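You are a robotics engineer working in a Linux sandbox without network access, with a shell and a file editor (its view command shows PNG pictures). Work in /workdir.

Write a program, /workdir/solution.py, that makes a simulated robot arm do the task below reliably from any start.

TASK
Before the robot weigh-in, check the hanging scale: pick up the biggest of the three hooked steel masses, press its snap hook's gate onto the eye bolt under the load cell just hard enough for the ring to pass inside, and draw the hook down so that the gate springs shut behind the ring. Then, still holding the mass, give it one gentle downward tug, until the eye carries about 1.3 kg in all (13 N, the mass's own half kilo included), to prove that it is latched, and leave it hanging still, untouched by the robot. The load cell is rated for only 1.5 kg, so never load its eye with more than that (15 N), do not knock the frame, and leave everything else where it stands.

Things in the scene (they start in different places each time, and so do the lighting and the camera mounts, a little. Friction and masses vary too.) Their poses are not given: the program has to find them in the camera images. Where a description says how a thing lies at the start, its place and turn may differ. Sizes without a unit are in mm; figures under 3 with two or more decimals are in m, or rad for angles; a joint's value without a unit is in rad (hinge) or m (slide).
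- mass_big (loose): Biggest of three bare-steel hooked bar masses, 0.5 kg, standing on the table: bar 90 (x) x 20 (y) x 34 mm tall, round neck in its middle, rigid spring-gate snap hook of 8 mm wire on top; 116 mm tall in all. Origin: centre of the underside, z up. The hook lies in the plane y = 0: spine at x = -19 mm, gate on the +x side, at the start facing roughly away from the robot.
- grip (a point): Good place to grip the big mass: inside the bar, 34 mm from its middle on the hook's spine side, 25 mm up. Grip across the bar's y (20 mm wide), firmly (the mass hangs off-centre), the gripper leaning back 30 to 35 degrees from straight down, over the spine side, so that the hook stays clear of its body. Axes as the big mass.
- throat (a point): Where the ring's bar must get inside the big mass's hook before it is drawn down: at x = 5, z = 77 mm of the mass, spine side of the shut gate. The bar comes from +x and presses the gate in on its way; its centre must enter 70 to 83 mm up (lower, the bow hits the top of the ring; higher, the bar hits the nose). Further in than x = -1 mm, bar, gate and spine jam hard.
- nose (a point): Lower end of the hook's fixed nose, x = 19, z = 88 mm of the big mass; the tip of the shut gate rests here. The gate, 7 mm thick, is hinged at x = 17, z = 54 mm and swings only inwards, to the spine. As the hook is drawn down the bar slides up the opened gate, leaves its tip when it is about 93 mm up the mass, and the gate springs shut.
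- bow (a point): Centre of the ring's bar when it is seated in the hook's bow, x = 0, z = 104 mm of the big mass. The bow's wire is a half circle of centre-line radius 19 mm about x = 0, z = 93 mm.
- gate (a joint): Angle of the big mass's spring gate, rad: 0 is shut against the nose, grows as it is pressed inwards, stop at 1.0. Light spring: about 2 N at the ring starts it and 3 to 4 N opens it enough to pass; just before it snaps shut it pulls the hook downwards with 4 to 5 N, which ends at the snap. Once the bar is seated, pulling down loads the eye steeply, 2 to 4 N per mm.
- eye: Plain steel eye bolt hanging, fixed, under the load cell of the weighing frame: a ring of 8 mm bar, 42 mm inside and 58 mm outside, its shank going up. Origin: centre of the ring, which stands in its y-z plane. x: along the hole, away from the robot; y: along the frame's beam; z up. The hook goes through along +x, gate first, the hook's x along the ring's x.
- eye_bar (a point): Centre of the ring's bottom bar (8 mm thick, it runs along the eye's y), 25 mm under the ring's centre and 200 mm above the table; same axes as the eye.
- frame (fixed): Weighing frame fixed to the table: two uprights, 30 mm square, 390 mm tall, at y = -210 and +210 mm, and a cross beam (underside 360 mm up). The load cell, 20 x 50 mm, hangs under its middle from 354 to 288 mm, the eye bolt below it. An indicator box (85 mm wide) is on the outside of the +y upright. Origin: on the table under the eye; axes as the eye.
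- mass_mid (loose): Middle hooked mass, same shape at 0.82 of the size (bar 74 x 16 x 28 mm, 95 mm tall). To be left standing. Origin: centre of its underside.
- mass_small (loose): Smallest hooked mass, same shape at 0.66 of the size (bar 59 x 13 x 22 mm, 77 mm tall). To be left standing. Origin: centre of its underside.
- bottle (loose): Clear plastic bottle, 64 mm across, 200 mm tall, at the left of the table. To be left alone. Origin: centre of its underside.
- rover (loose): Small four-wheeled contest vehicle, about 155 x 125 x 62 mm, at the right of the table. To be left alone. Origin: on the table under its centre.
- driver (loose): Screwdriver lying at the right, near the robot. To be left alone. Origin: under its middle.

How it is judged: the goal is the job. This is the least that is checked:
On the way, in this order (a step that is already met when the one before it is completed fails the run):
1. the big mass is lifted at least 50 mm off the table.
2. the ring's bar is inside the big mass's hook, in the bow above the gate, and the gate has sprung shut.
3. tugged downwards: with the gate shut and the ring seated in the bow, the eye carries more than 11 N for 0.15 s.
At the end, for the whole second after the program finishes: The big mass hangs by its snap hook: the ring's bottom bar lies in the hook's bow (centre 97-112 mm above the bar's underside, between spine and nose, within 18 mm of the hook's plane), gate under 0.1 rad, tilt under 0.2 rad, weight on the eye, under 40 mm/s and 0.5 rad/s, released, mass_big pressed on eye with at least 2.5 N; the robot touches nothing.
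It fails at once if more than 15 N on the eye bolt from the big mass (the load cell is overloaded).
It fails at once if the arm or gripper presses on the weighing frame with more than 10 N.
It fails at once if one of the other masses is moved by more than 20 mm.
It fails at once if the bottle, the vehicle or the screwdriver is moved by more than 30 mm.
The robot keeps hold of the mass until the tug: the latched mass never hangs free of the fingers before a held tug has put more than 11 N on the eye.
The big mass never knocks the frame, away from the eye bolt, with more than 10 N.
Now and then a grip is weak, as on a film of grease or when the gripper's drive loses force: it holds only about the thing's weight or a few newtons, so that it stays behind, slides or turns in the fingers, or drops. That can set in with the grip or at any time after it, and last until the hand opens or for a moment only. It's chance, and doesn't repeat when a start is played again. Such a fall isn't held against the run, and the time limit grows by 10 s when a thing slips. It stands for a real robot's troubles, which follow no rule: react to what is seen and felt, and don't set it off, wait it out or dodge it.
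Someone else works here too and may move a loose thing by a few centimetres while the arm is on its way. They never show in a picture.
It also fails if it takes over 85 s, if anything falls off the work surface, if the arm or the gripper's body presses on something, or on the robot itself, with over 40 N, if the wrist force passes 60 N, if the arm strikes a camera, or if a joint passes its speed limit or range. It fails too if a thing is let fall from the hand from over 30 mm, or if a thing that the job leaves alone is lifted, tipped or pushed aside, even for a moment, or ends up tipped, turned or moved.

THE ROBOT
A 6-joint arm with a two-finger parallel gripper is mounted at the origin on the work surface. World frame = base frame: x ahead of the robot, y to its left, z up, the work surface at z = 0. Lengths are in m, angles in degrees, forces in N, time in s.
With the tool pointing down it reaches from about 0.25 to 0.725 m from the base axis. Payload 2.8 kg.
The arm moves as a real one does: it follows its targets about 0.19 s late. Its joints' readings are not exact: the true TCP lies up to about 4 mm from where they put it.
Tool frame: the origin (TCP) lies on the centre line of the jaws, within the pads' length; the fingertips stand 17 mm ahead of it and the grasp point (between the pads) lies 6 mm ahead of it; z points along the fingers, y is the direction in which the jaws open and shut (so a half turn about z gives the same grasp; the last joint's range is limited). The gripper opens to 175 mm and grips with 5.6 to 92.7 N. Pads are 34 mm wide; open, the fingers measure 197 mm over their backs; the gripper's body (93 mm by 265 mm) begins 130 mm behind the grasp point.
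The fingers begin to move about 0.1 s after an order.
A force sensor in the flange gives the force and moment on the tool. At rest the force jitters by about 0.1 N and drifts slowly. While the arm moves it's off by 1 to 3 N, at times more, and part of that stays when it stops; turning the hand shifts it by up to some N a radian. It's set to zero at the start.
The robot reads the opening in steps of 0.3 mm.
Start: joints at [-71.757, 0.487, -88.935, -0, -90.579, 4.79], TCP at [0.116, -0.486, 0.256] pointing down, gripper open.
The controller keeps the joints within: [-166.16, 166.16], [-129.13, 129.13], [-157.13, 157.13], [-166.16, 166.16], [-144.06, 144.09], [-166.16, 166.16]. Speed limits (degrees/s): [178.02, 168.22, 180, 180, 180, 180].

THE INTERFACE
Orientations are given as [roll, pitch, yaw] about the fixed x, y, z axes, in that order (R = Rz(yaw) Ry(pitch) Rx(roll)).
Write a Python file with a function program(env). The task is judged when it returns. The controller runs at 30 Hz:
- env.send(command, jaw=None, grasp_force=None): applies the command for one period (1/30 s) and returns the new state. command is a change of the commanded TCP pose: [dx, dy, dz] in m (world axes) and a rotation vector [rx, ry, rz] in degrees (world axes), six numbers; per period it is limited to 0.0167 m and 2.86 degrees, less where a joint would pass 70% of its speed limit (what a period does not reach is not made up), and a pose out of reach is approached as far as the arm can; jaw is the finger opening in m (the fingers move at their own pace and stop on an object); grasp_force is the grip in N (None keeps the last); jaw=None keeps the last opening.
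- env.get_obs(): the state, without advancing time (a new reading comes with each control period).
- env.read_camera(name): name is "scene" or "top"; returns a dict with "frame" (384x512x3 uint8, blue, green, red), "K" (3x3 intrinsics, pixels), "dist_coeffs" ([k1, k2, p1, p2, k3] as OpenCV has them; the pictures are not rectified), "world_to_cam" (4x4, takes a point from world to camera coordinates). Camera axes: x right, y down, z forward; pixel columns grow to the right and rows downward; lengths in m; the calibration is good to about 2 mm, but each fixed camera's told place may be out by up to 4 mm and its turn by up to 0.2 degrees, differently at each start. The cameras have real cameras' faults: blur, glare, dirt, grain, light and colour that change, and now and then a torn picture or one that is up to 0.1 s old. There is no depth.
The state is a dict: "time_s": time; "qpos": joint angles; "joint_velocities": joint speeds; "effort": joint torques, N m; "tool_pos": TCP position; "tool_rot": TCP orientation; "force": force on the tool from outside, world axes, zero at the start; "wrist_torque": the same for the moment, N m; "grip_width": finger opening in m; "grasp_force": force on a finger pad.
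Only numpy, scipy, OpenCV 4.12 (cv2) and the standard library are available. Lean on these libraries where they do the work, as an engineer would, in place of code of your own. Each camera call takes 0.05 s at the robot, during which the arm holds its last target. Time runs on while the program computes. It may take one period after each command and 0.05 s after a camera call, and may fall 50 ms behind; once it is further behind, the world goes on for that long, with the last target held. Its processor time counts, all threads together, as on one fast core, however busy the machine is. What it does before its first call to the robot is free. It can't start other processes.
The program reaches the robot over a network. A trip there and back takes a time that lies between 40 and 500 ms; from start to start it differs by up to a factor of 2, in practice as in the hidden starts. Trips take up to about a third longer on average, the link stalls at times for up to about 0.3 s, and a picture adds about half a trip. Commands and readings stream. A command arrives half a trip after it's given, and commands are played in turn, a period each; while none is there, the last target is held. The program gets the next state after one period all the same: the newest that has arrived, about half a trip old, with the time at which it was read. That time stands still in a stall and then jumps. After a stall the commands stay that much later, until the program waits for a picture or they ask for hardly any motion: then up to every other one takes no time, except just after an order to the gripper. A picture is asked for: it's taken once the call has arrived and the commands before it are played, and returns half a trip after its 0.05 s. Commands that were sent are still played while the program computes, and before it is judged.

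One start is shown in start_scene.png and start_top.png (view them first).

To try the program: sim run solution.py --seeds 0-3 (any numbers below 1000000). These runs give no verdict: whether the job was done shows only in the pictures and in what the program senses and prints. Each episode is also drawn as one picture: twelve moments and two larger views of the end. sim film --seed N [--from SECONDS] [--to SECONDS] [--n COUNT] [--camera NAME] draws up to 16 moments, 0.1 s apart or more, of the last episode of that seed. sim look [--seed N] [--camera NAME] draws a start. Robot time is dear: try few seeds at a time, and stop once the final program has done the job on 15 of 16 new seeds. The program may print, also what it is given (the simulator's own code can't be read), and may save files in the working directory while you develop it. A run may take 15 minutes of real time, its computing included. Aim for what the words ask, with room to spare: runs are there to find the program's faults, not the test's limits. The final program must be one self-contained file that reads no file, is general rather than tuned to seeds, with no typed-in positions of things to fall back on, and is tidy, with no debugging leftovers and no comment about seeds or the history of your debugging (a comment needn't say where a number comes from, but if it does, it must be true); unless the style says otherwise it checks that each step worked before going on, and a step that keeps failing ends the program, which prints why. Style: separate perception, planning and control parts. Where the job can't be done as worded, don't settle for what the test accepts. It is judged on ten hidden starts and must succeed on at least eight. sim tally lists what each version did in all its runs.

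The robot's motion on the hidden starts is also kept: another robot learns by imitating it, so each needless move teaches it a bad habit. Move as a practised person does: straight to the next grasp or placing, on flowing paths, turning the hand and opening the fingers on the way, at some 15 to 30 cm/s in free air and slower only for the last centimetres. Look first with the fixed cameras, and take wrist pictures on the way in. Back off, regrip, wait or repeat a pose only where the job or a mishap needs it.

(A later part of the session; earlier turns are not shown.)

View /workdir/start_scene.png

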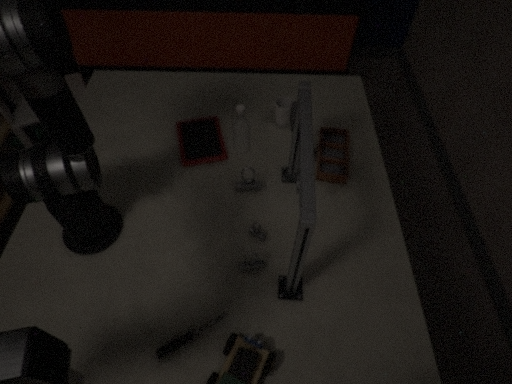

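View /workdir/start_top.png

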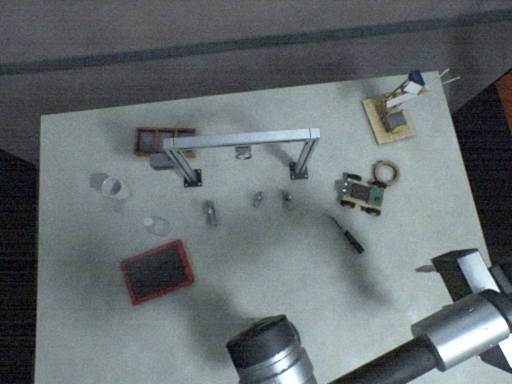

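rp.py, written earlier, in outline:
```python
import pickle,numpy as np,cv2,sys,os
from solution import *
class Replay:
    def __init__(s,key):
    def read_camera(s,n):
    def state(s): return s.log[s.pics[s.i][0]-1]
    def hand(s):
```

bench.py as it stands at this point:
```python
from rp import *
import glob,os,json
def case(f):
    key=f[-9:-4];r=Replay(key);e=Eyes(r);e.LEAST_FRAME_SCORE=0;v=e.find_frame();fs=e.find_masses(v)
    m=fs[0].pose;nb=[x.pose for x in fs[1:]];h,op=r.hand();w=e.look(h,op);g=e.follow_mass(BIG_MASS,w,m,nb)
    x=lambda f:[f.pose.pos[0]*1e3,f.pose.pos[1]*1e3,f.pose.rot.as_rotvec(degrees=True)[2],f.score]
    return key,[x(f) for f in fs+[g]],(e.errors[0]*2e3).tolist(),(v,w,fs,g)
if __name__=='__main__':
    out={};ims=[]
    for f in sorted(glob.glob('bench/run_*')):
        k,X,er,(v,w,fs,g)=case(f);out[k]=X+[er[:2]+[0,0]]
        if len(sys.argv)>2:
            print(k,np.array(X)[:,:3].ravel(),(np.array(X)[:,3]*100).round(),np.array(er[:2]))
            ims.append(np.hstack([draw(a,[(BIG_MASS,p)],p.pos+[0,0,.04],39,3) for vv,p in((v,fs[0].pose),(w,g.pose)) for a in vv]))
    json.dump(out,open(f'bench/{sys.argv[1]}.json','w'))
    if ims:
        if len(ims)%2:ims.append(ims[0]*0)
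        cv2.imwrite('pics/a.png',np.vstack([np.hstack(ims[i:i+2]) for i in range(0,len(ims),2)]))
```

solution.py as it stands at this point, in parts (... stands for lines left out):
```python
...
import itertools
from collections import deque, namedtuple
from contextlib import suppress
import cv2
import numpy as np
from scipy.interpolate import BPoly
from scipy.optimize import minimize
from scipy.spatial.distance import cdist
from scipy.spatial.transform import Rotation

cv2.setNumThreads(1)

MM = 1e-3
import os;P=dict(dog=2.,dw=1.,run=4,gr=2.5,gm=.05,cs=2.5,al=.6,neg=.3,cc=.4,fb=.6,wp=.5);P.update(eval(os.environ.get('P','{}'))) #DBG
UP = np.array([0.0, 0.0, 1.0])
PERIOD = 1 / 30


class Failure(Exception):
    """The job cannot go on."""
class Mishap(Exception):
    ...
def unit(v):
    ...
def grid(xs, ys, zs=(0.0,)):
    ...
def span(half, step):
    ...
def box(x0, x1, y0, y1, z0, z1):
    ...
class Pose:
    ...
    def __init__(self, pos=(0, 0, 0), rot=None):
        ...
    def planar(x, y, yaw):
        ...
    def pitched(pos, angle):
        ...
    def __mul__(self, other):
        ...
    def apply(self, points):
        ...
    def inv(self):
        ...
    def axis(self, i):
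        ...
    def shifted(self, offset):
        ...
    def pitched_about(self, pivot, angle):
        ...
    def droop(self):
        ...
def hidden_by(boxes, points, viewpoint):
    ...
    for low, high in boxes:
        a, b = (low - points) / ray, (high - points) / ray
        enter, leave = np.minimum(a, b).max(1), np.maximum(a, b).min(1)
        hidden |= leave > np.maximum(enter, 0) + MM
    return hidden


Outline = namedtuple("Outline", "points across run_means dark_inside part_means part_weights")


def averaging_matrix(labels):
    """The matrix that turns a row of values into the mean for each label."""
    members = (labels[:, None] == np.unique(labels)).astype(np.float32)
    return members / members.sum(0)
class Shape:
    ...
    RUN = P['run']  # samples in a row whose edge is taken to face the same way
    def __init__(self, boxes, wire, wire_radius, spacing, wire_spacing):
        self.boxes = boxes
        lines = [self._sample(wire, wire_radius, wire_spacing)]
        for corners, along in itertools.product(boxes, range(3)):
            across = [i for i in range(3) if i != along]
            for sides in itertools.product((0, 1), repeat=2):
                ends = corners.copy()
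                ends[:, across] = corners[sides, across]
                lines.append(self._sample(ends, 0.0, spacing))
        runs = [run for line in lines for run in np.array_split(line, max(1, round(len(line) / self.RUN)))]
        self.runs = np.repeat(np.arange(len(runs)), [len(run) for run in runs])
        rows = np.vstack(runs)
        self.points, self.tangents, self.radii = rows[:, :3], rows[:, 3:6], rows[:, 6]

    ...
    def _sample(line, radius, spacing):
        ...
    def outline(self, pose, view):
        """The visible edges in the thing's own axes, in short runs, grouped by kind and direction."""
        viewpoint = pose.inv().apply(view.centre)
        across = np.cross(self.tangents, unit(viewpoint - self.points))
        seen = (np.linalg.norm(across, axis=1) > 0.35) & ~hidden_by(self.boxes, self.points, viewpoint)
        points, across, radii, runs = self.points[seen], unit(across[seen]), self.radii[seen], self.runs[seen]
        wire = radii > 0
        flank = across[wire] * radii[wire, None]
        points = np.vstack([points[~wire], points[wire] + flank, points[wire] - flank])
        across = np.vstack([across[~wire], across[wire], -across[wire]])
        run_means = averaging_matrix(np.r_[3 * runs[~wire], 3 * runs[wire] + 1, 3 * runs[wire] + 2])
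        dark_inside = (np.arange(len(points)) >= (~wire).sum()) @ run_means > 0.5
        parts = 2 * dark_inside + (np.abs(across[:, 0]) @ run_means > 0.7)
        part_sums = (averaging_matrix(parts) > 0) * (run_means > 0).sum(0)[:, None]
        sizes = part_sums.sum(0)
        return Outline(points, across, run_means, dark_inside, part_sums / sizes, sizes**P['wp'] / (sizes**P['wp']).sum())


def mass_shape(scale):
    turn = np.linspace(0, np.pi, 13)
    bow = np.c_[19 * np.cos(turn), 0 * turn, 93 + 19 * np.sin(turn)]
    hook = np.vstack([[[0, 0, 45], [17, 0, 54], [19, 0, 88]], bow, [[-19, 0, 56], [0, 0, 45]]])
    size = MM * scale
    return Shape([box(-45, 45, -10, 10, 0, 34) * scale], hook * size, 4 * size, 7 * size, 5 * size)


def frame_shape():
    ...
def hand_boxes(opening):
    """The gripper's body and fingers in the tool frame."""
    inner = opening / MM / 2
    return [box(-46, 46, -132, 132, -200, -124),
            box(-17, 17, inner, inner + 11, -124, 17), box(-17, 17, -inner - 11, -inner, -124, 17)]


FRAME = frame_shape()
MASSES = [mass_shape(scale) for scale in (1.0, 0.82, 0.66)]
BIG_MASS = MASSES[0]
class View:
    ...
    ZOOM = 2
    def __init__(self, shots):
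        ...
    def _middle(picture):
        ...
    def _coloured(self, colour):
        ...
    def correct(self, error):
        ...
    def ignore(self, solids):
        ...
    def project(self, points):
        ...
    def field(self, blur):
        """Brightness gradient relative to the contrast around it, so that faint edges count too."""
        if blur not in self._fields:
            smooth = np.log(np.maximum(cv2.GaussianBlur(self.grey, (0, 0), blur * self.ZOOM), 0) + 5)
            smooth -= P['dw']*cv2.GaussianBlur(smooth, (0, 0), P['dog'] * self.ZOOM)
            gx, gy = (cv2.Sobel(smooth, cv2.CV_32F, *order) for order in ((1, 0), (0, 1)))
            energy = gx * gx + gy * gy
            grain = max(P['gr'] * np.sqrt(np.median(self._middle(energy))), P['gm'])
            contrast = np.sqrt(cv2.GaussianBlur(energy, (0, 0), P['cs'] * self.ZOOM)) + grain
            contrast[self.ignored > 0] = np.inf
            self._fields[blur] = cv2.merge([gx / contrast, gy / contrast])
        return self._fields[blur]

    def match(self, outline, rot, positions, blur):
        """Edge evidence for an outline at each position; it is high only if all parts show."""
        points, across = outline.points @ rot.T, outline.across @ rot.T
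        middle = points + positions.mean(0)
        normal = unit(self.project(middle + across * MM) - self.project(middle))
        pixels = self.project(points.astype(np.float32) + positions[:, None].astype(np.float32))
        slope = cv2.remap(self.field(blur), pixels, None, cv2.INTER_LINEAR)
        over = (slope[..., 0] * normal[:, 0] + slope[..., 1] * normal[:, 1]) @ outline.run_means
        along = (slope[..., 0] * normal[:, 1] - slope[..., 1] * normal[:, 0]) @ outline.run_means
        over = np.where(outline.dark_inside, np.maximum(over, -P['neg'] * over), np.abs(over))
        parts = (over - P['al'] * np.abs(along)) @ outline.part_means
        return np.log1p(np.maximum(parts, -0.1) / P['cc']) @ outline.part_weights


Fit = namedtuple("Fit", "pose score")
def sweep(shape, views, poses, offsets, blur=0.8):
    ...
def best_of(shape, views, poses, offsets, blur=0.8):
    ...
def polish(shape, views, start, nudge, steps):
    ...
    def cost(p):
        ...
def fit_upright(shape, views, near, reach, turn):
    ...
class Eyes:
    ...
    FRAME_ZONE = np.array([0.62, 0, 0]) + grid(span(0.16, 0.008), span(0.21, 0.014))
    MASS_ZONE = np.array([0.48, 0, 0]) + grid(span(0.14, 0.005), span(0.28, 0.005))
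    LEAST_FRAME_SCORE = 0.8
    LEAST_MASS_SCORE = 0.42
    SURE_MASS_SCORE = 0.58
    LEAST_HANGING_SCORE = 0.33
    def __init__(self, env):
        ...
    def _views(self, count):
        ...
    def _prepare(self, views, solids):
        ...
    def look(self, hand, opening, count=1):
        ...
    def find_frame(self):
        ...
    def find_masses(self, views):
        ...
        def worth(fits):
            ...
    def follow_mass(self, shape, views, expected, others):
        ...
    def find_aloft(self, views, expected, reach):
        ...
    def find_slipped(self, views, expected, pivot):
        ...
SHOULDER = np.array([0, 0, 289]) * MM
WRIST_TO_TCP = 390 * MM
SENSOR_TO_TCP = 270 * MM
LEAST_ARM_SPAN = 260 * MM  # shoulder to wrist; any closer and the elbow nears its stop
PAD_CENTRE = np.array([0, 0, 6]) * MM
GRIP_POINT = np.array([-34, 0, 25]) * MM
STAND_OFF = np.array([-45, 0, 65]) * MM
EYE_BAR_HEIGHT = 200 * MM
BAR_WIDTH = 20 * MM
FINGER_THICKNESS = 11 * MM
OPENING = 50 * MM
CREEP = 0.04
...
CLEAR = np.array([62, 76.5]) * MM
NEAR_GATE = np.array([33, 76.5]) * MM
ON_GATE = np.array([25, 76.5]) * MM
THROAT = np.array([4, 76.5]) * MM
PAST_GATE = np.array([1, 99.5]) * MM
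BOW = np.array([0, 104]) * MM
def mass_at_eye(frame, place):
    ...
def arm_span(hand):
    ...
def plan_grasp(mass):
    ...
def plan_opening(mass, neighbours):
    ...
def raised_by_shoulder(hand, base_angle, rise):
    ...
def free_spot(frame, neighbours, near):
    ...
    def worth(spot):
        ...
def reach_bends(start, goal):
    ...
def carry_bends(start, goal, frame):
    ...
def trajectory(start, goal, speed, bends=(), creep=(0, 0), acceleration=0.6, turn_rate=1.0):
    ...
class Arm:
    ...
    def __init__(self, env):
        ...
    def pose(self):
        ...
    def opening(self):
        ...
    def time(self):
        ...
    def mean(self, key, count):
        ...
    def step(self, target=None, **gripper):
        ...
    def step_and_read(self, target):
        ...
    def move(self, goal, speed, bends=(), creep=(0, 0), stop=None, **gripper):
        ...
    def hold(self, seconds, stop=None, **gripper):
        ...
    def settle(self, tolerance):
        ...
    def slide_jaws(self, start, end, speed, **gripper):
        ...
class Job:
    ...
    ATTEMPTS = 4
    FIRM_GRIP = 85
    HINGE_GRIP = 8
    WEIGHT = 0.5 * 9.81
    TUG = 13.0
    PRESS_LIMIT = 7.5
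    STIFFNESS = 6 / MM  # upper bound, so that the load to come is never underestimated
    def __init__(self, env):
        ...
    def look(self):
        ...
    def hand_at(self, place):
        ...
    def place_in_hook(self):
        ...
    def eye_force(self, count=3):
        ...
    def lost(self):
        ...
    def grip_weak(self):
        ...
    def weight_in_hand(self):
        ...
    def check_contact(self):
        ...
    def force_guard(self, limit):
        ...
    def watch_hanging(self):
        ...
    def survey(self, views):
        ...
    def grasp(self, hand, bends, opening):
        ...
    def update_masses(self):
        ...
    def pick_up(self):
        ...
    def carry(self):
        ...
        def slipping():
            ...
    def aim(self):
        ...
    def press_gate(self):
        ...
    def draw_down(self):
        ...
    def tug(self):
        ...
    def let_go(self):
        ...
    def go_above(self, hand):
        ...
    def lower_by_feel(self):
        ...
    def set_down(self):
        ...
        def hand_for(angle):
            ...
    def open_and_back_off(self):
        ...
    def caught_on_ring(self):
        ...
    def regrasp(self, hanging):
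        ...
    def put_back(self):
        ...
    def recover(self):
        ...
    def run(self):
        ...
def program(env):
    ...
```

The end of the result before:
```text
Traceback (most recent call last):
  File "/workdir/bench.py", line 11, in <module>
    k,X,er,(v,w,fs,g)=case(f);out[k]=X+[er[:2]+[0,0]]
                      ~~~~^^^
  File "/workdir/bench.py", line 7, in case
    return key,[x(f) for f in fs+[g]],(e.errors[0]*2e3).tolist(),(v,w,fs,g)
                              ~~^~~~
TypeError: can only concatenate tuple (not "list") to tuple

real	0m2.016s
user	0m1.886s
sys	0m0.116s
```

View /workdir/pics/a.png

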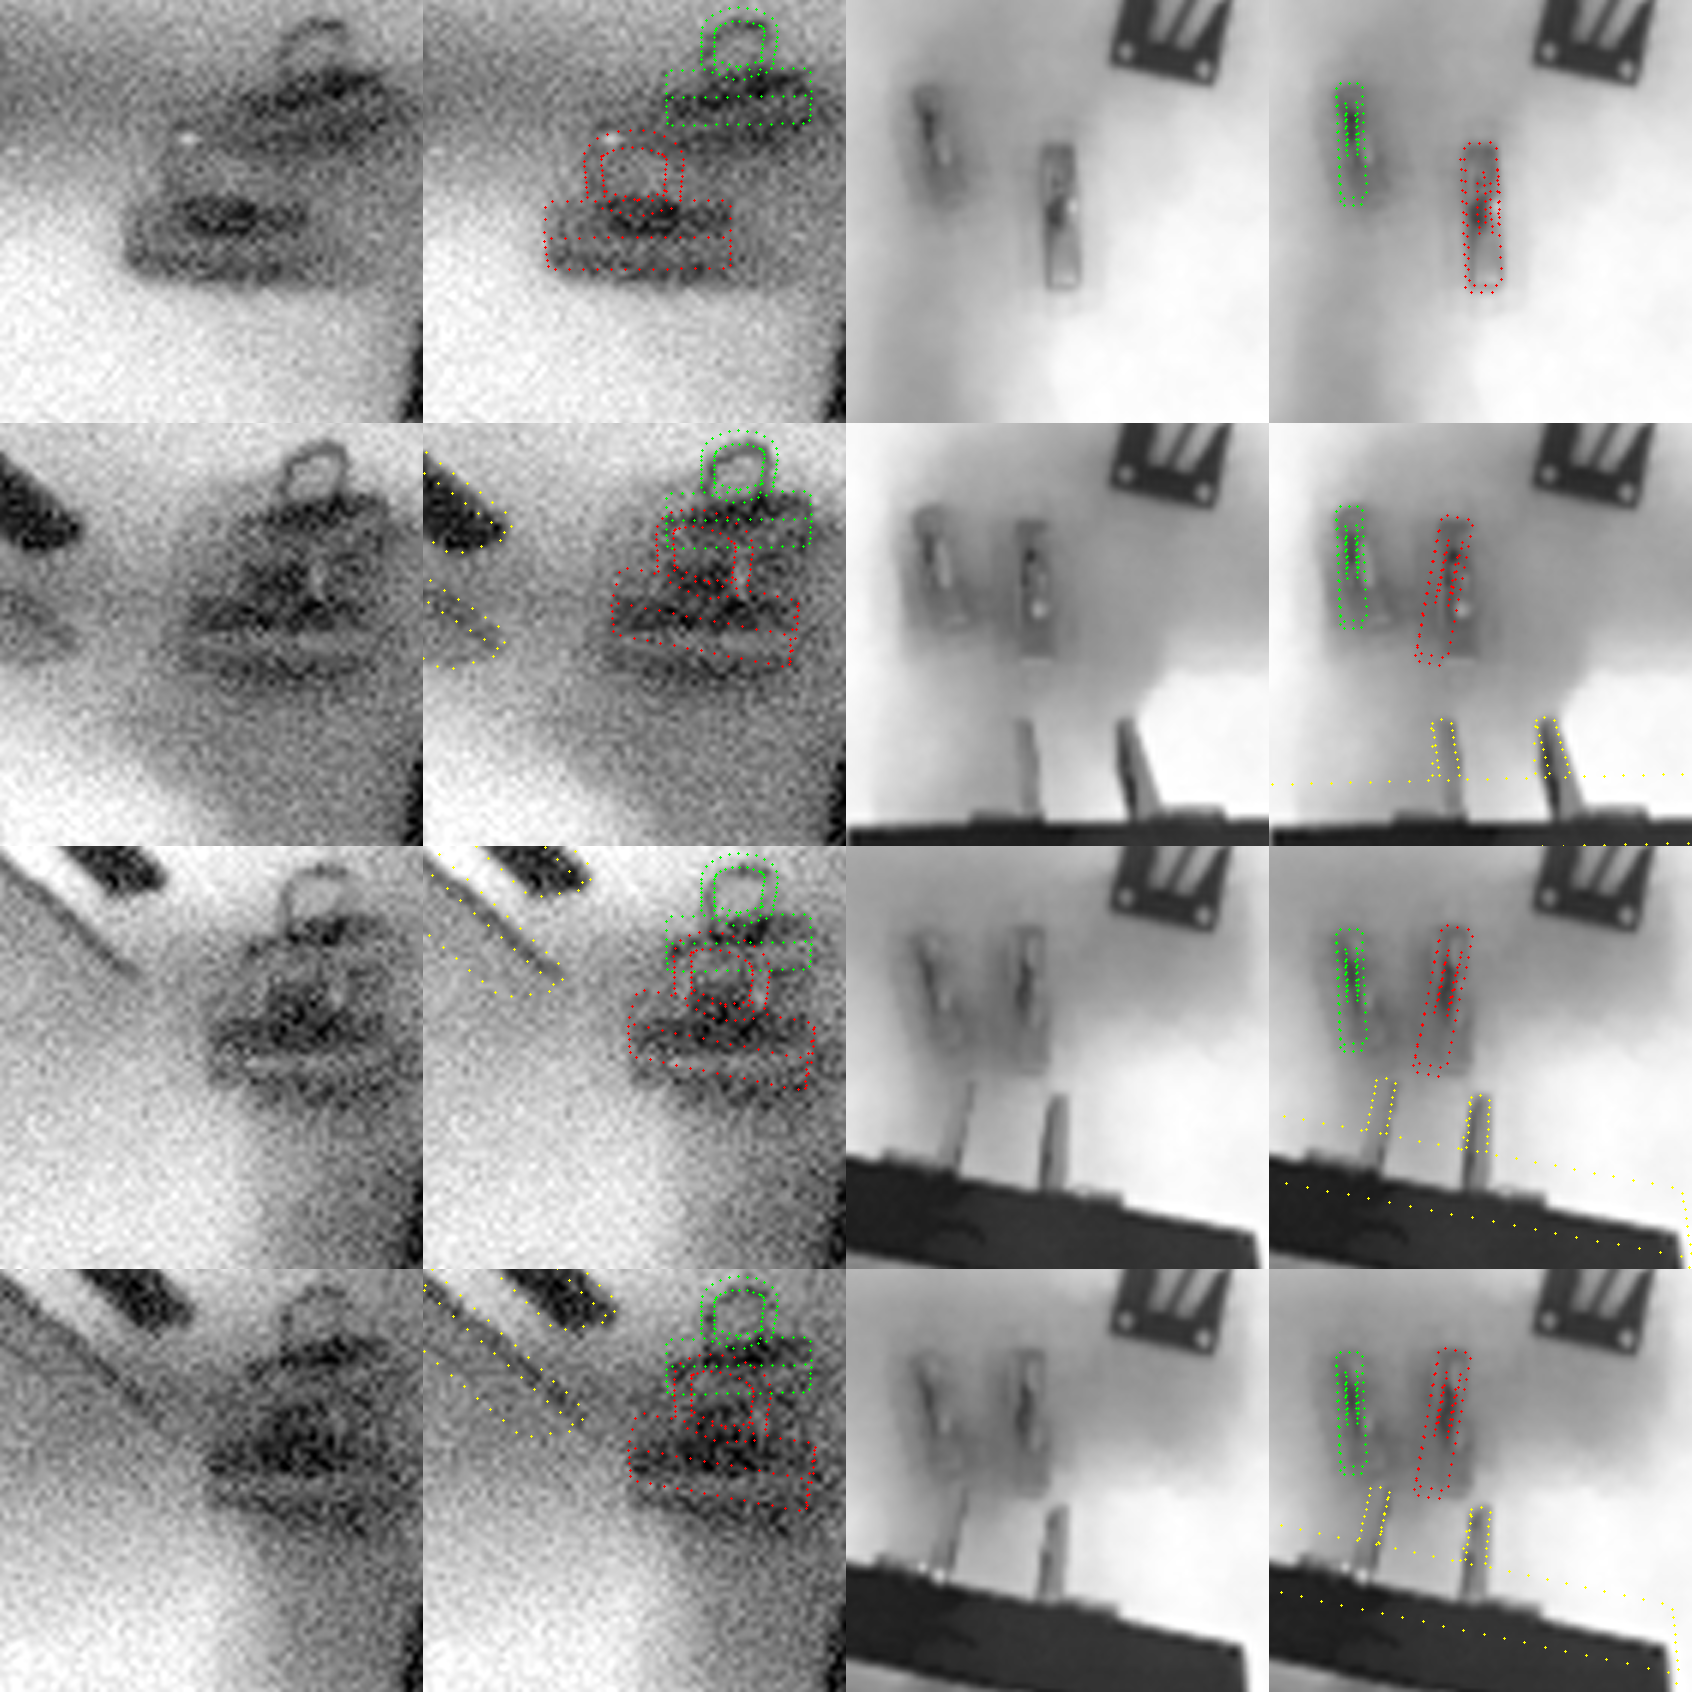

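```bash
cd /workdir; sed -i 's/in fs+\[g\]/in [*fs,g]/' bench.py; sed -i 's/box(-46, 46, -132, 132, -200, -124)/box(-46, 46, -132, 132, -200, -145)/; s/inner + 11, -124, 17/inner + 11, -145, 17/; s/-inner, -124, 17/-inner, -145, 17/' solution.py;  time OMP_NUM_THREADS=1 python3 bench.py a 1
```

View /workdir/pics/a.png

```text
06590 [ 444.3  128.1   13.   484.5 -148.4   -9.2  445.   -32.5   32.9  444.7  127.2   14. ] [87. 84. 65. 82.] [2.8 4.4]
08758 [ 476.3  140.2   -7.2  479.9 -102.5   23.   518.4   41.9    7.5  476.4  141.4   -3.9] [96. 69. 93. 63.] [0.3 4.1]
17828 [ 491.    29.3   -5.7  437.9 -130.7   10.3  528.5  131.7   -8.9  490.3   29.1   -5. ] [67. 66. 70. 68.] [ 1.8 -5. ]
20345 [480.4 -86.7   2.2 523.3  -3.5   1.8 496.3 121.7 -35.8 511.1 -62.7  -8.8] [70. 68. 83. 59.] [ 1.9 -1.7]
20859 [ 474.3 -187.3  -14.2  433.   -20.9  -10.9  520.1  146.9    3.8  474.1 -187.5  -17.4] [83. 70. 81. 54.] [-0.1 -1.6]
24573 [ 515.2 -120.1    3.7  493.8  -41.2   -4.9  448.9  110.   -47.3  515.3 -120.2    4.2] [ 88. 100.  97.  82.] [ 7.6 -4.3]
34261 [ 492.7   48.5  -12.4  502.3 -135.    10.9  468.3  141.8  -11.8  492.6   47.7  -12.5] [81. 97. 96. 66.] [0.4 4.5]
37923 [ 490.7  199.4  -18.9  483.1 -115.5  -15.7  489.1  -23.    -8.7  507.   190.3  -18.9] [91. 79. 84. 86.] [-6.1  3.2]
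42001 [ 507.2    1.9   17.3  497.1 -153.1   -2.6  446.2  124.8   32.2  527.2   -4.4   14.9] [77. 68. 77. 75.] [2.9 4.8]
46082 [ 504.2  172.2    7.9  466.3   48.8  -39.4  475.7 -198.7  -26.6  503.9  171.8    9.2] [88. 76. 70. 79.] [-4.5 -0.7]
50423 [ 467.7   30.4    2.7  470.9 -166.6   -9.4  435.7  188.1   -1.4  467.7   30.4    2.7] [79. 54. 76. 78.] [-1.4  8.9]
51021 [ 465.6   45.3  -20.3  496.5  132.5   16.   444.7 -185.7    5.1  448.    18.5  -19.4] [86. 87. 75. 85.] [-4.6 -1.4]
59705 [ 485.7 -189.6   10.6  497.   161.6  -17.6  492.3   24.9   13.2  486.6 -189.4   10.6] [71. 69. 92. 68.] [0.8 0.7]
66614 [ 480.    45.7    3.3  497.4 -136.9   -8.3  475.9  153.5  -12.4  479.1   51.1   -2.8] [ 87.  77. 101.  86.] [ 4.1 -5.6]
68717 [ 437.9 -133.   -13.9  510.7  122.4    8.5  489.9  -35.4   35.7  425.9 -111.1  -15.8] [82. 90. 86. 74.] [-2.2  2.2]
72728 [ 522.6  187.1    6.8  473.5 -174.3  -38.1  451.8   33.7    7.9  522.7  187.1    6.7] [93. 84. 87. 88.] [0.2 0.7]
86025 [ 500.7  201.1   -5.4  480.   -32.8  -26.1  465.2 -110.     9.6  500.4  201.    -5. ] [81. 72. 65. 79.] [-0.1 -3.2]
88998 [ 420.2  148.4  -18.6  442.    14.5   -4.1  505.8 -165.9   33.2  420.3  148.5  -17.4] [92. 92. 84. 89.] [ 0.3 -0. ]
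99255 [ 486.3  182.   -14.9  429.9 -174.8  -14.8  490.3  -40.2    0.5  494.9  204.5   -4.3] [78. 65. 77. 79.] [ 7.6 -0.4]
99278 [ 470.    32.4   15.4  458.1  149.2  -15.6  443.5 -143.2   13.5  450.1   20.9   16.6] [90. 90. 75. 84.] [-7.5  2.8]

real	0m31.878s
user	0m31.429s
sys	0m0.245s
```

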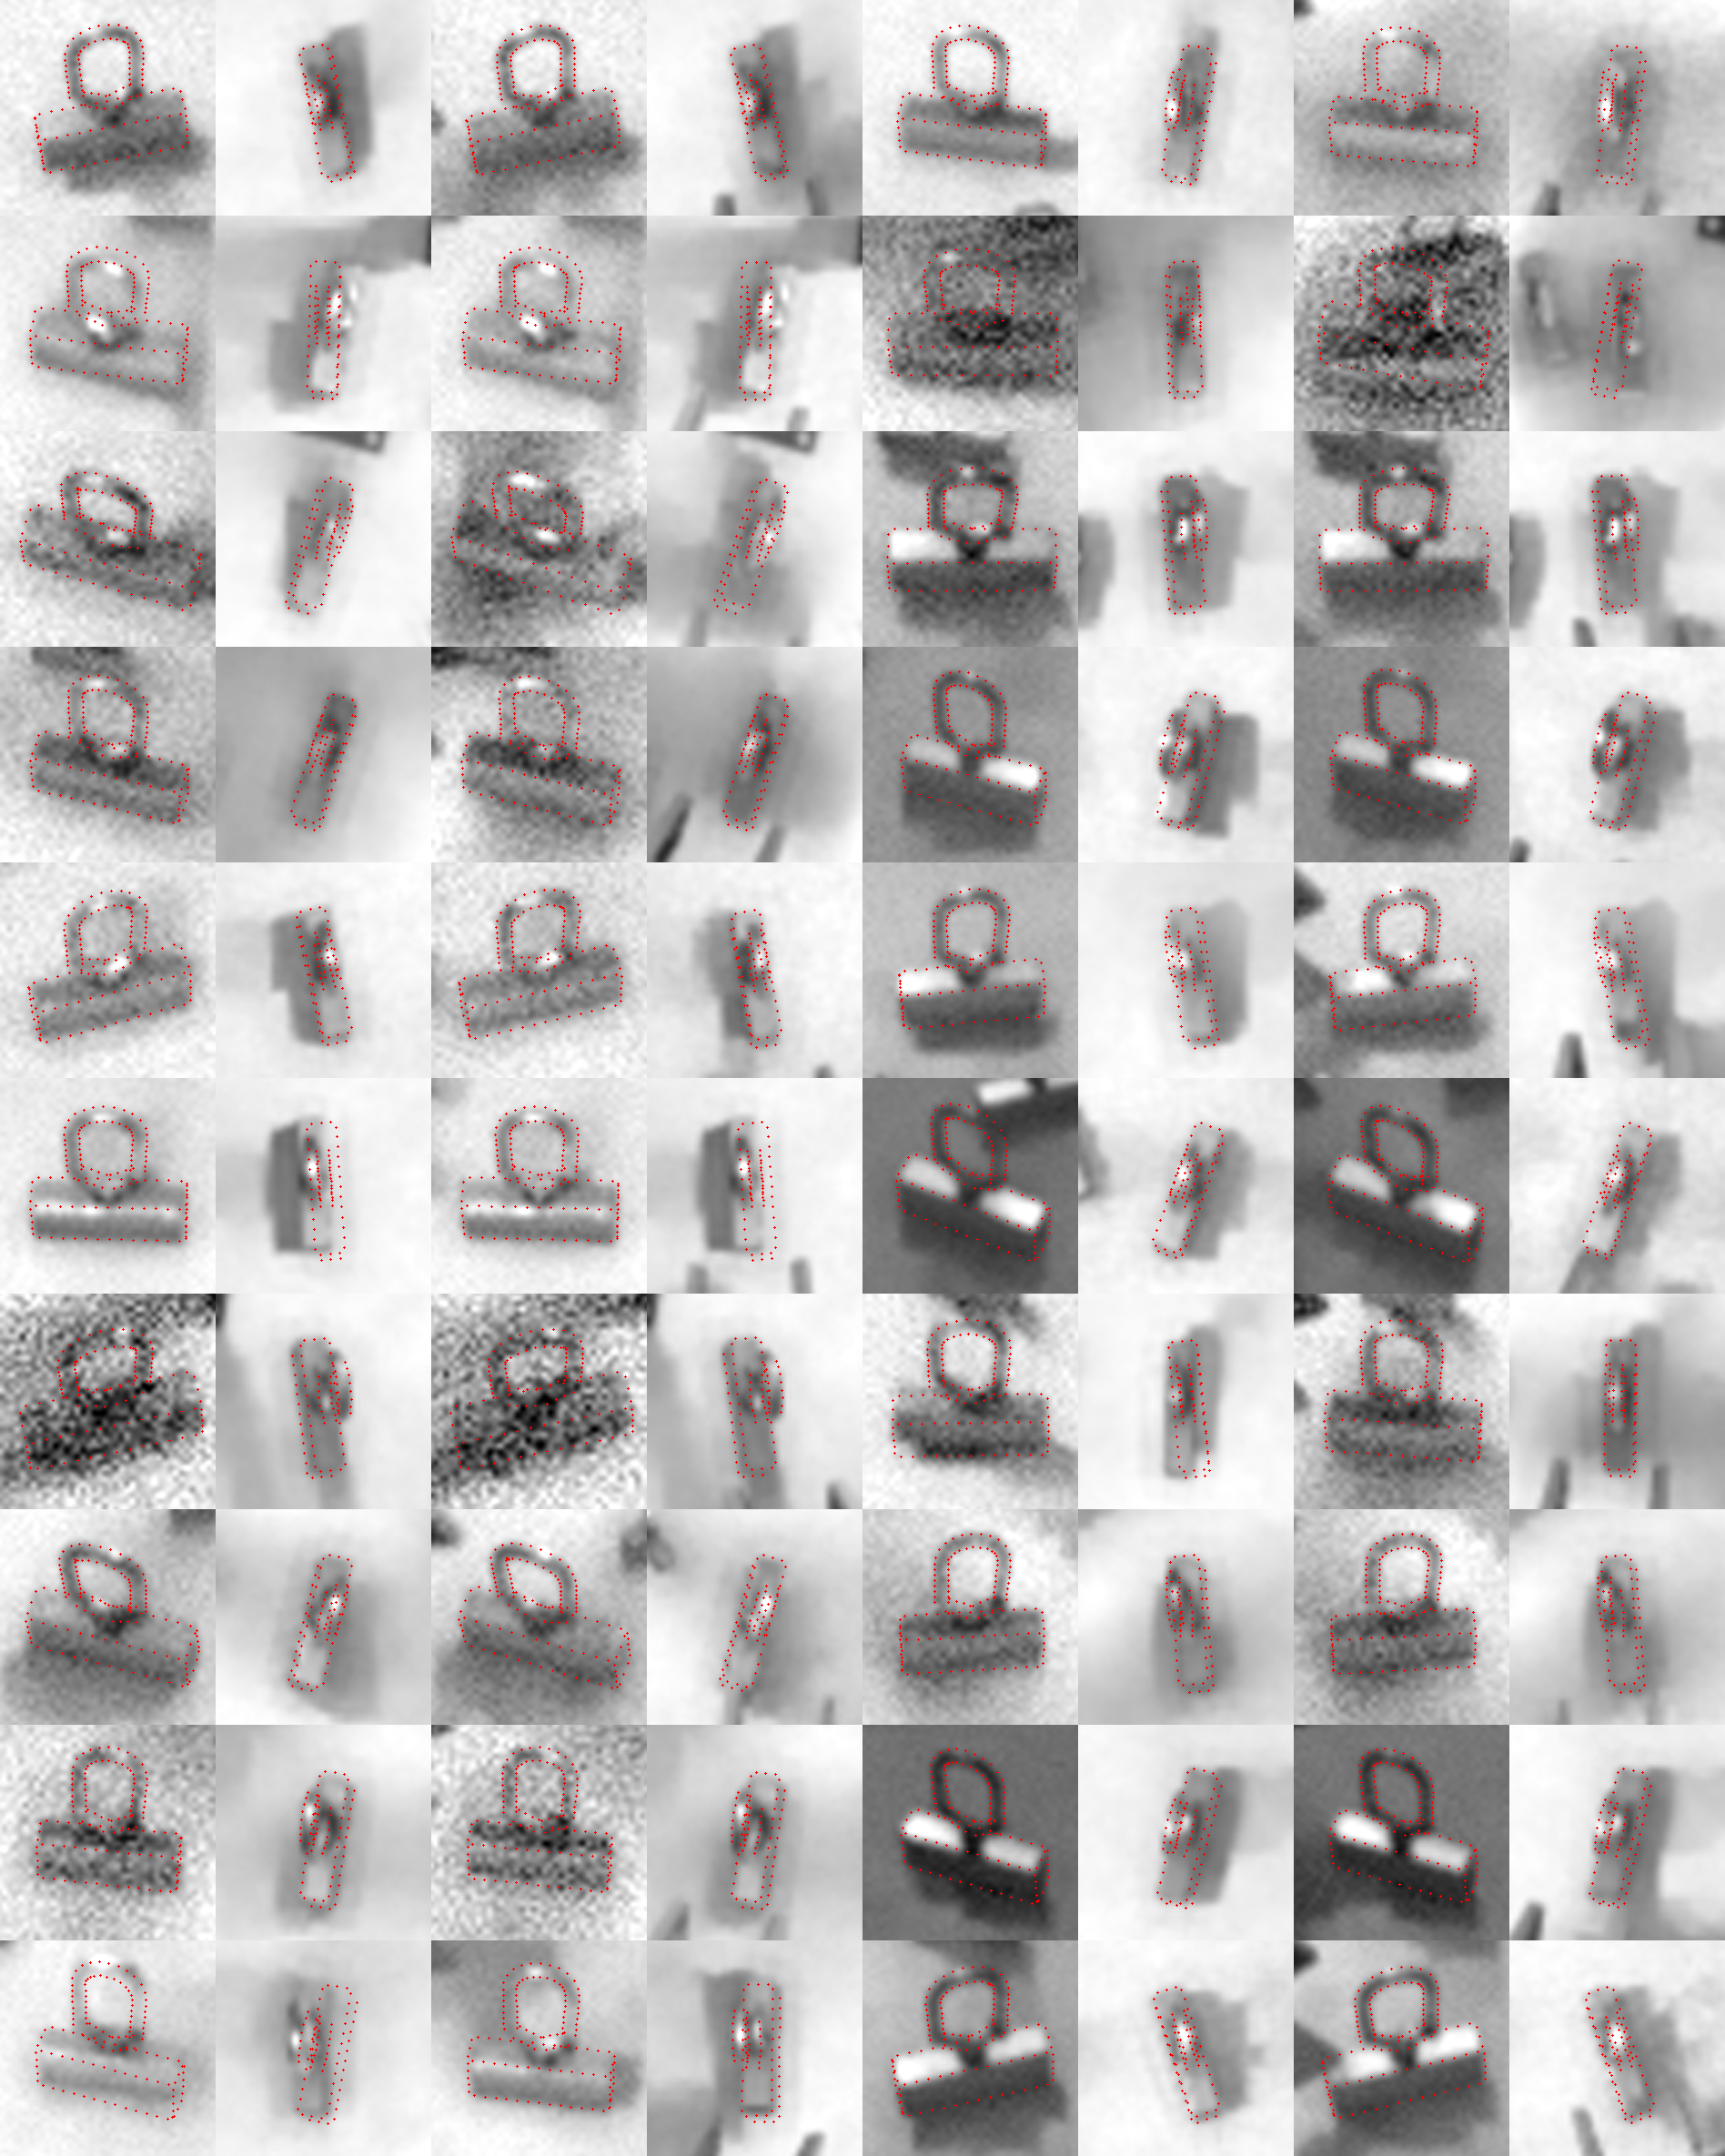

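```bash
cd /workdir; python3 - <<'E'
s=open('solution.py').read()
s=s.replace("wp=.5)","wp=.5,negt=.3,ht=1,hs=1,wt=1)")
s=s.replace("-P['neg'] * over","-P['negt' if self.centre[2]>1.1 else 'neg'] * over")
s=s.replace("return Outline(points, across, run_means, dark_inside, part_sums / sizes, sizes**P['wp'] / (sizes**P['wp']).sum())","w=sizes**P['wp']*np.where(np.unique(parts)>1,P['ht' if view.centre[2]>1.1 else 'hs'],1)\n        return Outline(points, across, run_means, dark_inside, part_sums / sizes, w/w.sum())")
open('solution.py','w').write(s)
E
cat > tune.py <<'E'
from rp import *
import solution as S,glob,random,multiprocessing as mp
GT={'06590':(444.3,127.3,13),'08758':(476.3,140,-4.5),'17828':(489.8,20.6,-16.7),'20345':(480,-86.3,3.7,511,-70.3),'20859':(474.2,-187.4,-14),'24573':(515.3,-119.7,4),'34261':(492.8,48.3,-13),'37923':(490.7,198.5,-18.5,507,190),'42001':(507.5,0,15,527.1,-4.2),'46082':(503.7,172,8),'50423':(469,31.5,2),'51021':(465.7,45.2,-20,448.1,18),'59705':(485.7,-189,11),'66614':(479.8,48.5,-1),'68717':(438,-132.5,-13,425.8,-111.5),'72728':(522.4,187.1,6.5),'86025':(500,200.7,-5),'88998':(420.3,148.5,-17.5),'99255':(488,190,-6,495.5,204.3),'99278':(469.5,32,15,450,21)}
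P0=dict(S.P);cases=[]
S.P.update(dw=0,run=1);S.Shape.RUN=1;S.FRAME=S.frame_shape()
for k,g in GT.items():
    r=Replay(k);e=Eyes(r);e.LEAST_FRAME_SCORE=0;v=e.find_frame();h,op=r.hand();w=e.look(h,op)
    for vv,xy in((v,g[:2]),(w,g[3:] or g[:2])):
        p=Pose.planar(xy[0]*MM,xy[1]*MM,np.radians(g[2]))
        cases.append((k,vv,p))
yaws=np.radians(span(21,3));off=grid(span(.012,.0015),span(.018,.0015))
def ev(q):
    S.P.update(P0);S.P.update(q);S.Shape.RUN=S.P['run'];sh=S.mass_shape(1.);M=[];E=[]
    for k,vv,p in cases:
        for v in vv:v._fields={}
        ps=[p*Pose.planar(0,0,a) for a in yaws]
        sc=sum(w*sweep(sh,[v],ps,p.rot.apply(off),S.P['fb']) for w,v in zip((1,S.P['wt']),vv))
        err=np.maximum(np.maximum(np.abs(off[None,:,1]-.04*yaws[:,None]),np.abs(off[None,:,1]+.02*yaws[:,None])),np.abs(off[None,:,0]))*1e3
        M.append((sc[err<=4.6].max()-sc[err>6.5].max())/sc.std());E.append(err.ravel()[sc.argmax()])
    M=np.array(M);return -np.log(np.mean(np.exp(-2*M)))/2,M.min(),M.mean(),[(cases[i][0],i%2,round(E[i])) for i in range(len(E)) if E[i]>5.5]
opts=dict(dog=[1.2,2,3,5],dw=[0,.7,1],run=[1,2,4,7,14],gr=[1,2.5,4,7],gm=[.02,.05,.1,.2],cs=[1.5,2.5,4,8],al=[0,.3,.6,1],neg=[-1,0,.3,.7,1],negt=[0,.3,.7,1],cc=[.2,.4,1,3],fb=[.3,.45,.6,.8],wp=[.5,1,1.5],ht=[0,.3,.6,1],hs=[.6,1,1.5,2.5],wt=[.6,1,1.5,2.2])
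cur={}
with mp.Pool(4) as pool:
    print('old',ev(dict(dw=0,run=1)));print('new',ev({}))
    for it in range(2):
        for k,vs in opts.items():
            R=pool.map(ev,[{**cur,k:v} for v in vs]);i=max(range(len(vs)),key=lambda i:R[i][0]);cur[k]=vs[i]
            print(k,[(v,round(float(r[0]),2)) for v,r in zip(vs,R)],round(R[i][1],2),R[i][3],flush=True)
print(cur)
E
cp tune.py benchtune.py; time OMP_NUM_THREADS=1 OPENBLAS_NUM_THREADS=1 python3 benchtune.py
```

```text
old (np.float64(0.32199656627128265), np.float64(-0.5282966883143082), np.float64(0.5311085292076397), [('08758', 1, 14), ('17828', 1, 12), ('20345', 1, 16), ('20859', 1, 9)])
new (np.float64(0.3324084079624638), np.float64(-1.0813144419862626), np.float64(0.7905012967817407), [('17828', 1, 12), ('20345', 1, 16)])
dog [(1.2, 0.39), (2, 0.33), (3, 0.39), (5, 0.32)] -0.73 [('17828', 1, 12), ('20345', 1, 16), ('20859', 1, 8)]
dw [(0, 0.29), (0.7, 0.33), (1, 0.39)] -0.73 [('17828', 1, 12), ('20345', 1, 16), ('20859', 1, 8)]
run [(1, 0.26), (2, 0.25), (4, 0.39), (7, 0.11), (14, -0.06)] -0.73 [('17828', 1, 12), ('20345', 1, 16), ('20859', 1, 8)]
gr [(1, 0.38), (2.5, 0.39), (4, 0.4), (7, 0.39)] -0.68 [('17828', 1, 12), ('20345', 1, 16), ('20859', 1, 8)]
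gm [(0.02, 0.4), (0.05, 0.4), (0.1, 0.4), (0.2, 0.39)] -0.68 [('17828', 1, 12), ('20345', 1, 16), ('20859', 1, 8)]
cs [(1.5, 0.37), (2.5, 0.4), (4, 0.37), (8, 0.28)] -0.68 [('17828', 1, 12), ('20345', 1, 16), ('20859', 1, 8)]
al [(0, 0.42), (0.3, 0.42), (0.6, 0.4), (1, 0.35)] -0.61 [('17828', 1, 13), ('20345', 1, 16)]
neg [(-1, -0.12), (0, 0.33), (0.3, 0.42), (0.7, 0.55), (1, 0.58)] -0.11 [('17828', 1, 13)]
negt [(0, 0.26), (0.3, 0.58), (0.7, 0.82), (1, 0.89)] -0.03 []
cc [(0.2, 0.83), (0.4, 0.89), (1, 0.97), (3, 1.02)] -0.06 []
fb [(0.3, 1.07), (0.45, 1.07), (0.6, 1.02), (0.8, 0.91)] -0.14 []
wp [(0.5, 1.07), (1, 1.01), (1.5, 0.93)] -0.14 []
ht [(0, 1.05), (0.3, 1.16), (0.6, 1.12), (1, 1.07)] 0.03 []
hs [(0.6, 1.16), (1, 1.16), (1.5, 1.15), (2.5, 1.13)] 0.03 []
wt [(0.6, 1.13), (1, 1.16), (1.5, 1.12), (2.2, 1.01)] 0.03 []
dog [(1.2, 1.16), (2, 1.22), (3, 1.16), (5, 1.04)] 0.01 []
dw [(0, 0.84), (0.7, 1.15), (1, 1.22)] 0.01 []
run [(1, 1.16), (2, 1.18), (4, 1.22), (7, 0.9), (14, 0.24)] 0.01 []
gr [(1, 1.24), (2.5, 1.23), (4, 1.22), (7, 1.2)] 0.09 []
gm [(0.02, 1.24), (0.05, 1.24), (0.1, 1.22), (0.2, 1.2)] 0.09 []
cs [(1.5, 1.27), (2.5, 1.24), (4, 1.19), (8, 1.06)] 0.07 []
al [(0, 1.27), (0.3, 1.28), (0.6, 1.29), (1, 1.34)] 0.07 []
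neg [(-1, 1.14), (0, 1.19), (0.3, 1.27), (0.7, 1.32), (1, 1.34)] 0.07 []
negt [(0, 1.23), (0.3, 1.26), (0.7, 1.31), (1, 1.34)] 0.07 []
cc [(0.2, 0.91), (0.4, 1.07), (1, 1.23), (3, 1.34)] 0.07 []
fb [(0.3, 1.34), (0.45, 1.29), (0.6, 1.26), (0.8, 1.21)] 0.07 []
wp [(0.5, 1.34), (1, 1.21), (1.5, 1.06)] 0.07 []
ht [(0, 1.21), (0.3, 1.34), (0.6, 1.33), (1, 1.28)] 0.07 []
hs [(0.6, 1.34), (1, 1.35), (1.5, 1.33), (2.5, 1.3)] 0.08 []
wt [(0.6, 1.29), (1, 1.35), (1.5, 1.32), (2.2, 1.24)] 0.08 []
{'dog': 2, 'dw': 1, 'run': 4, 'gr': 1, 'gm': 0.02, 'cs': 1.5, 'al': 1, 'neg': 1, 'negt': 1, 'cc': 3, 'fb': 0.3, 'wp': 0.5, 'ht': 0.3, 'hs': 1, 'wt': 1}

real	2m3.466s
user	5m57.438s
sys	0m3.462s
```

```bash
cd /workdir; python3 - <<'E'
s=open('solution.py').read()
def rep(a,b,n=1):
    global s
    assert s.count(a)==n,(a,s.count(a))
    s=s.replace(a,b)
def between(a,b,new):
    global s
    i=s.index(a);j=s.index(b,i) if b else len(s);s=s[:i]+new+s[j:]
between("import os;P=","UP = ","import os;P=dict(dw=1,run=4,cc=2,fb=.35,al=.8,cs=2,cb=.7);P.update(eval(os.environ.get('P','{}'))) #DBG\n")
rep("run_means dark_inside part_means","run_means part_means")
between("        dark_inside = (np.arange","def mass_shape",'''        on_wire = (np.arange(len(points)) >= (~wire).sum()) @ run_means > 0.5
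        parts = 2 * on_wire + (np.abs(across[:, 0]) @ run_means > 0.7)
        part_sums = (averaging_matrix(parts) > 0) * (run_means > 0).sum(0)[:, None]
        sizes = part_sums.sum(0)
        face_on = np.clip(1.7 * abs(unit(viewpoint - self.wire_centre) @ self.wire_normal), 0.3, 1)
        weights = np.sqrt(sizes) * np.where(np.unique(parts) >= 2, face_on, 1)
        return Outline(points, across, run_means, part_sums / sizes, weights / weights.sum())


''')
rep('''        self.boxes = boxes
''','''        self.boxes = boxes
        self.wire_centre = wire.mean(0)
        self.wire_normal = np.linalg.svd(wire - self.wire_centre)[2][2]
''')
rep("P['dog'] * self.ZOOM","2 * self.ZOOM");rep("P['gr']","2");rep("P['gm']","0.03")
between("        over = np.where(outline.dark","        return np.log1p","        parts = (np.abs(over) - P['al'] * np.abs(along)) @ outline.part_means\n")
rep("np.log1p(np.maximum(parts, -0.1) / P['cc'])","P['cc']*np.log1p(np.maximum(parts, -0.1) / P['cc'])")
s=s.replace("blur=0.8","blur=P['cb']")
open('solution.py','w').write(s)
E
cat > benchfr.py <<'E'
from rp import *
import glob
A=[];R=[]
for f in sorted(glob.glob('bench/run_*')):
    r=Replay(f[-9:-4]);e=Eyes(r);e.LEAST_FRAME_SCORE=0;e.find_frame();F=e.frame;r.i=0;X=[]
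    for n in (2,1,1):
        v=e._views(n);t=fit_upright(FRAME,[v[1]],F,.012,.03);s=fit_upright(FRAME,[v[0]],t.pose,.014,.012)
        X.append([[*(a.pose.pos[:2]*1e3),a.pose.rot.as_rotvec(degrees=True)[2],a.score] for a in (s,t)])
    X=np.array(X);A.append(np.r_[(X[0,0]-X[0,1])[:3],X[0,:,3]]);R.append(X[:,:,:3].std(0).ravel())
A=np.array(A);R=np.array(R);np.set_printoptions(precision=2)
print(os.environ.get('P'),'diff mean',A.mean(0),'sd',A.std(0)[:3],'minscore',A.min(0)[3:],'rep',np.sqrt((R**2).mean(0)),R.max(0))
E
export OMP_NUM_THREADS=1 OPENBLAS_NUM_THREADS=1
for p in "{}" "dict(dw=0)" "dict(fb=.6)" "dict(dw=0,fb=.6,run=1)"; do P=$p python3 benchfr.py & done; wait; python3 bench.py a 1
```

```text
06590 [ 444.3  128.    12.7  484.3 -148.6   -9.9  445.   -33.    31.9  444.5  127.4   15.8] [53. 53. 45. 49.] [2.9 4.4]
08758 [ 476.4  140.3   -7.3  480.1 -101.2   24.2  518.5   43.8    8.7  476.4  142.7   -4.1] [59. 41. 57. 39.] [0.  4.5]
17828 [ 489.9   20.3  -18.6  438.9 -124.3   20.5  528.9  135.9   -3.1  489.8   20.2  -18.7] [43. 41. 46. 43.] [ 1.6 -4.9]
20345 [480.3 -87.1   2.4 526.7  -8.6   9.6 496.4 122.2 -33.1 510.1 -71.8   2. ] [43. 40. 52. 40.] [ 2.3 -1.7]
20859 [ 474.2 -186.9  -13.5  433.   -21.   -11.2  520.   147.7    4.1  474.5 -188.2  -17.4] [50. 49. 56. 35.] [ 0.6 -1.6]
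24573 [ 515.3 -119.4    4.5  494.3  -40.8   -5.1  449.8  111.4  -44.6  515.3 -119.4    4.8] [55. 69. 60. 51.] [ 5.8 -4. ]
34261 [ 493.1   48.4  -12.7  502.7 -135.     9.8  468.2  141.7  -11.3  492.8   48.6  -13.3] [56. 58. 58. 45.] [-0.6  5. ]
37923 [ 490.7  199.7  -19.2  483.3 -114.9  -17.6  488.5  -20.8  -10.4  507.2  190.5  -17.8] [53. 54. 52. 49.] [-6.   2.6]
42001 [ 507.9   -0.    13.4  493.3 -136.8   -2.4  446.3  125.3   31.7  527.4   -4.2   14. ] [48. 38. 48. 45.] [3.2 5.2]
46082 [ 504.6  172.2    8.4  465.9   49.2  -39.1  475.  -193.7  -24.6  504.1  171.3    8.6] [53. 43. 48. 47.] [-4.2 -1. ]
50423 [ 468.7   31.8   -4.5  472.2 -170.5  -23.7  436.4  192.8    0.2  468.7   31.9   -4.2] [47. 40. 44. 44.] [-4.9  5.8]
51021 [ 466.    45.4  -19.9  496.4  133.1   16.7  447.  -185.     6.7  448.    18.8  -19.9] [52. 54. 42. 51.] [-4.3 -1.1]
59705 [ 485.6 -190.    10.6  497.   161.8  -17.9  492.4   24.6   11.8  486.9 -189.9   10.2] [39. 36. 56. 37.] [0.6 0.3]
66614 [ 480.2   47.3   -3.2  496.3 -139.5   -8.   476.   151.7  -13.5  479.    47.2   -2.3] [51. 46. 56. 55.] [  5.6 -15.3]
68717 [ 437.9 -130.5  -12.7  510.1  128.1    6.6  489.8  -34.8   36.4  425.9 -111.3  -14.8] [50. 53. 49. 41.] [-2.4  3. ]
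72728 [ 522.2  187.7    7.   473.6 -174.3  -38.6  451.9   33.4    7.8  522.   187.7    6.6] [56. 47. 48. 53.] [0.4 0.6]
86025 [ 500.9  200.9   -5.   479.8  -33.4  -24.8  463.9 -111.9   18.5  500.6  200.7   -4.6] [47. 41. 35. 45.] [-0.1 -3.6]
88998 [ 420.2  148.9  -18.6  441.3   19.1  -11.9  505.6 -165.7   33.7  420.4  148.8  -17.3] [57. 61. 48. 55.] [0.3 0. ]
99255 [ 488.7  190.6   -7.8  431.9 -176.5  -18.7  492.   -40.8   -0.2  497.7  204.    -6.1] [49. 42. 51. 55.] [ 2.  -1.2]
99278 [ 470.1   32.1   15.5  458.2  148.7  -13.7  443.4 -142.9   13.   450.1   20.4   19. ] [58. 55. 47. 54.] [-7.3  3. ]
Traceback (most recent call last):
  File "/workdir/benchfr.py", line 7, in <module>
    v=e._views(n);t=fit_upright(FRAME,[v[1]],F,.012,.03);s=fit_upright(FRAME,[v[0]],t.pose,.014,.012)
  File "/workdir/solution.py", line 329, in _views
    return [View([self.env.read_camera(name) for _ in range(shots)])
                  ~~~~~~~~~~~~~~~~~~~~^^^^^^
  File "/workdir/rp.py", line 8, in read_camera
    p=s.pics[s.i];s.i+=1;assert p[1]==n;return p[2]
                                ^^^^^^^
AssertionError
Traceback (most recent call last):
  File "/workdir/benchfr.py", line 7, in <module>
    v=e._views(n);t=fit_upright(FRAME,[v[1]],F,.012,.03);s=fit_upright(FRAME,[v[0]],t.pose,.014,.012)
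  File "/workdir/solution.py", line 329, in _views
    return [View([self.env.read_camera(name) for _ in range(shots)])
                  ~~~~~~~~~~~~~~~~~~~~^^^^^^
  File "/workdir/rp.py", line 8, in read_camera
    p=s.pics[s.i];s.i+=1;assert p[1]==n;return p[2]
                                ^^^^^^^
AssertionError
Traceback (most recent call last):
  File "/workdir/benchfr.py", line 7, in <module>
    v=e._views(n);t=fit_upright(FRAME,[v[1]],F,.012,.03);s=fit_upright(FRAME,[v[0]],t.pose,.014,.012)
  File "/workdir/solution.py", line 329, in _views
    return [View([self.env.read_camera(name) for _ in range(shots)])
                  ~~~~~~~~~~~~~~~~~~~~^^^^^^
  File "/workdir/rp.py", line 8, in read_camera
    p=s.pics[s.i];s.i+=1;assert p[1]==n;return p[2]
                                ^^^^^^^
AssertionError
Traceback (most recent call last):
  File "/workdir/benchfr.py", line 7, in <module>
    v=e._views(n);t=fit_upright(FRAME,[v[1]],F,.012,.03);s=fit_upright(FRAME,[v[0]],t.pose,.014,.012)
  File "/workdir/solution.py", line 329, in _views
    return [View([self.env.read_camera(name) for _ in range(shots)])
                  ~~~~~~~~~~~~~~~~~~~~^^^^^^
  File "/workdir/rp.py", line 8, in read_camera
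    p=s.pics[s.i];s.i+=1;assert p[1]==n;return p[2]
                                ^^^^^^^
AssertionError
```

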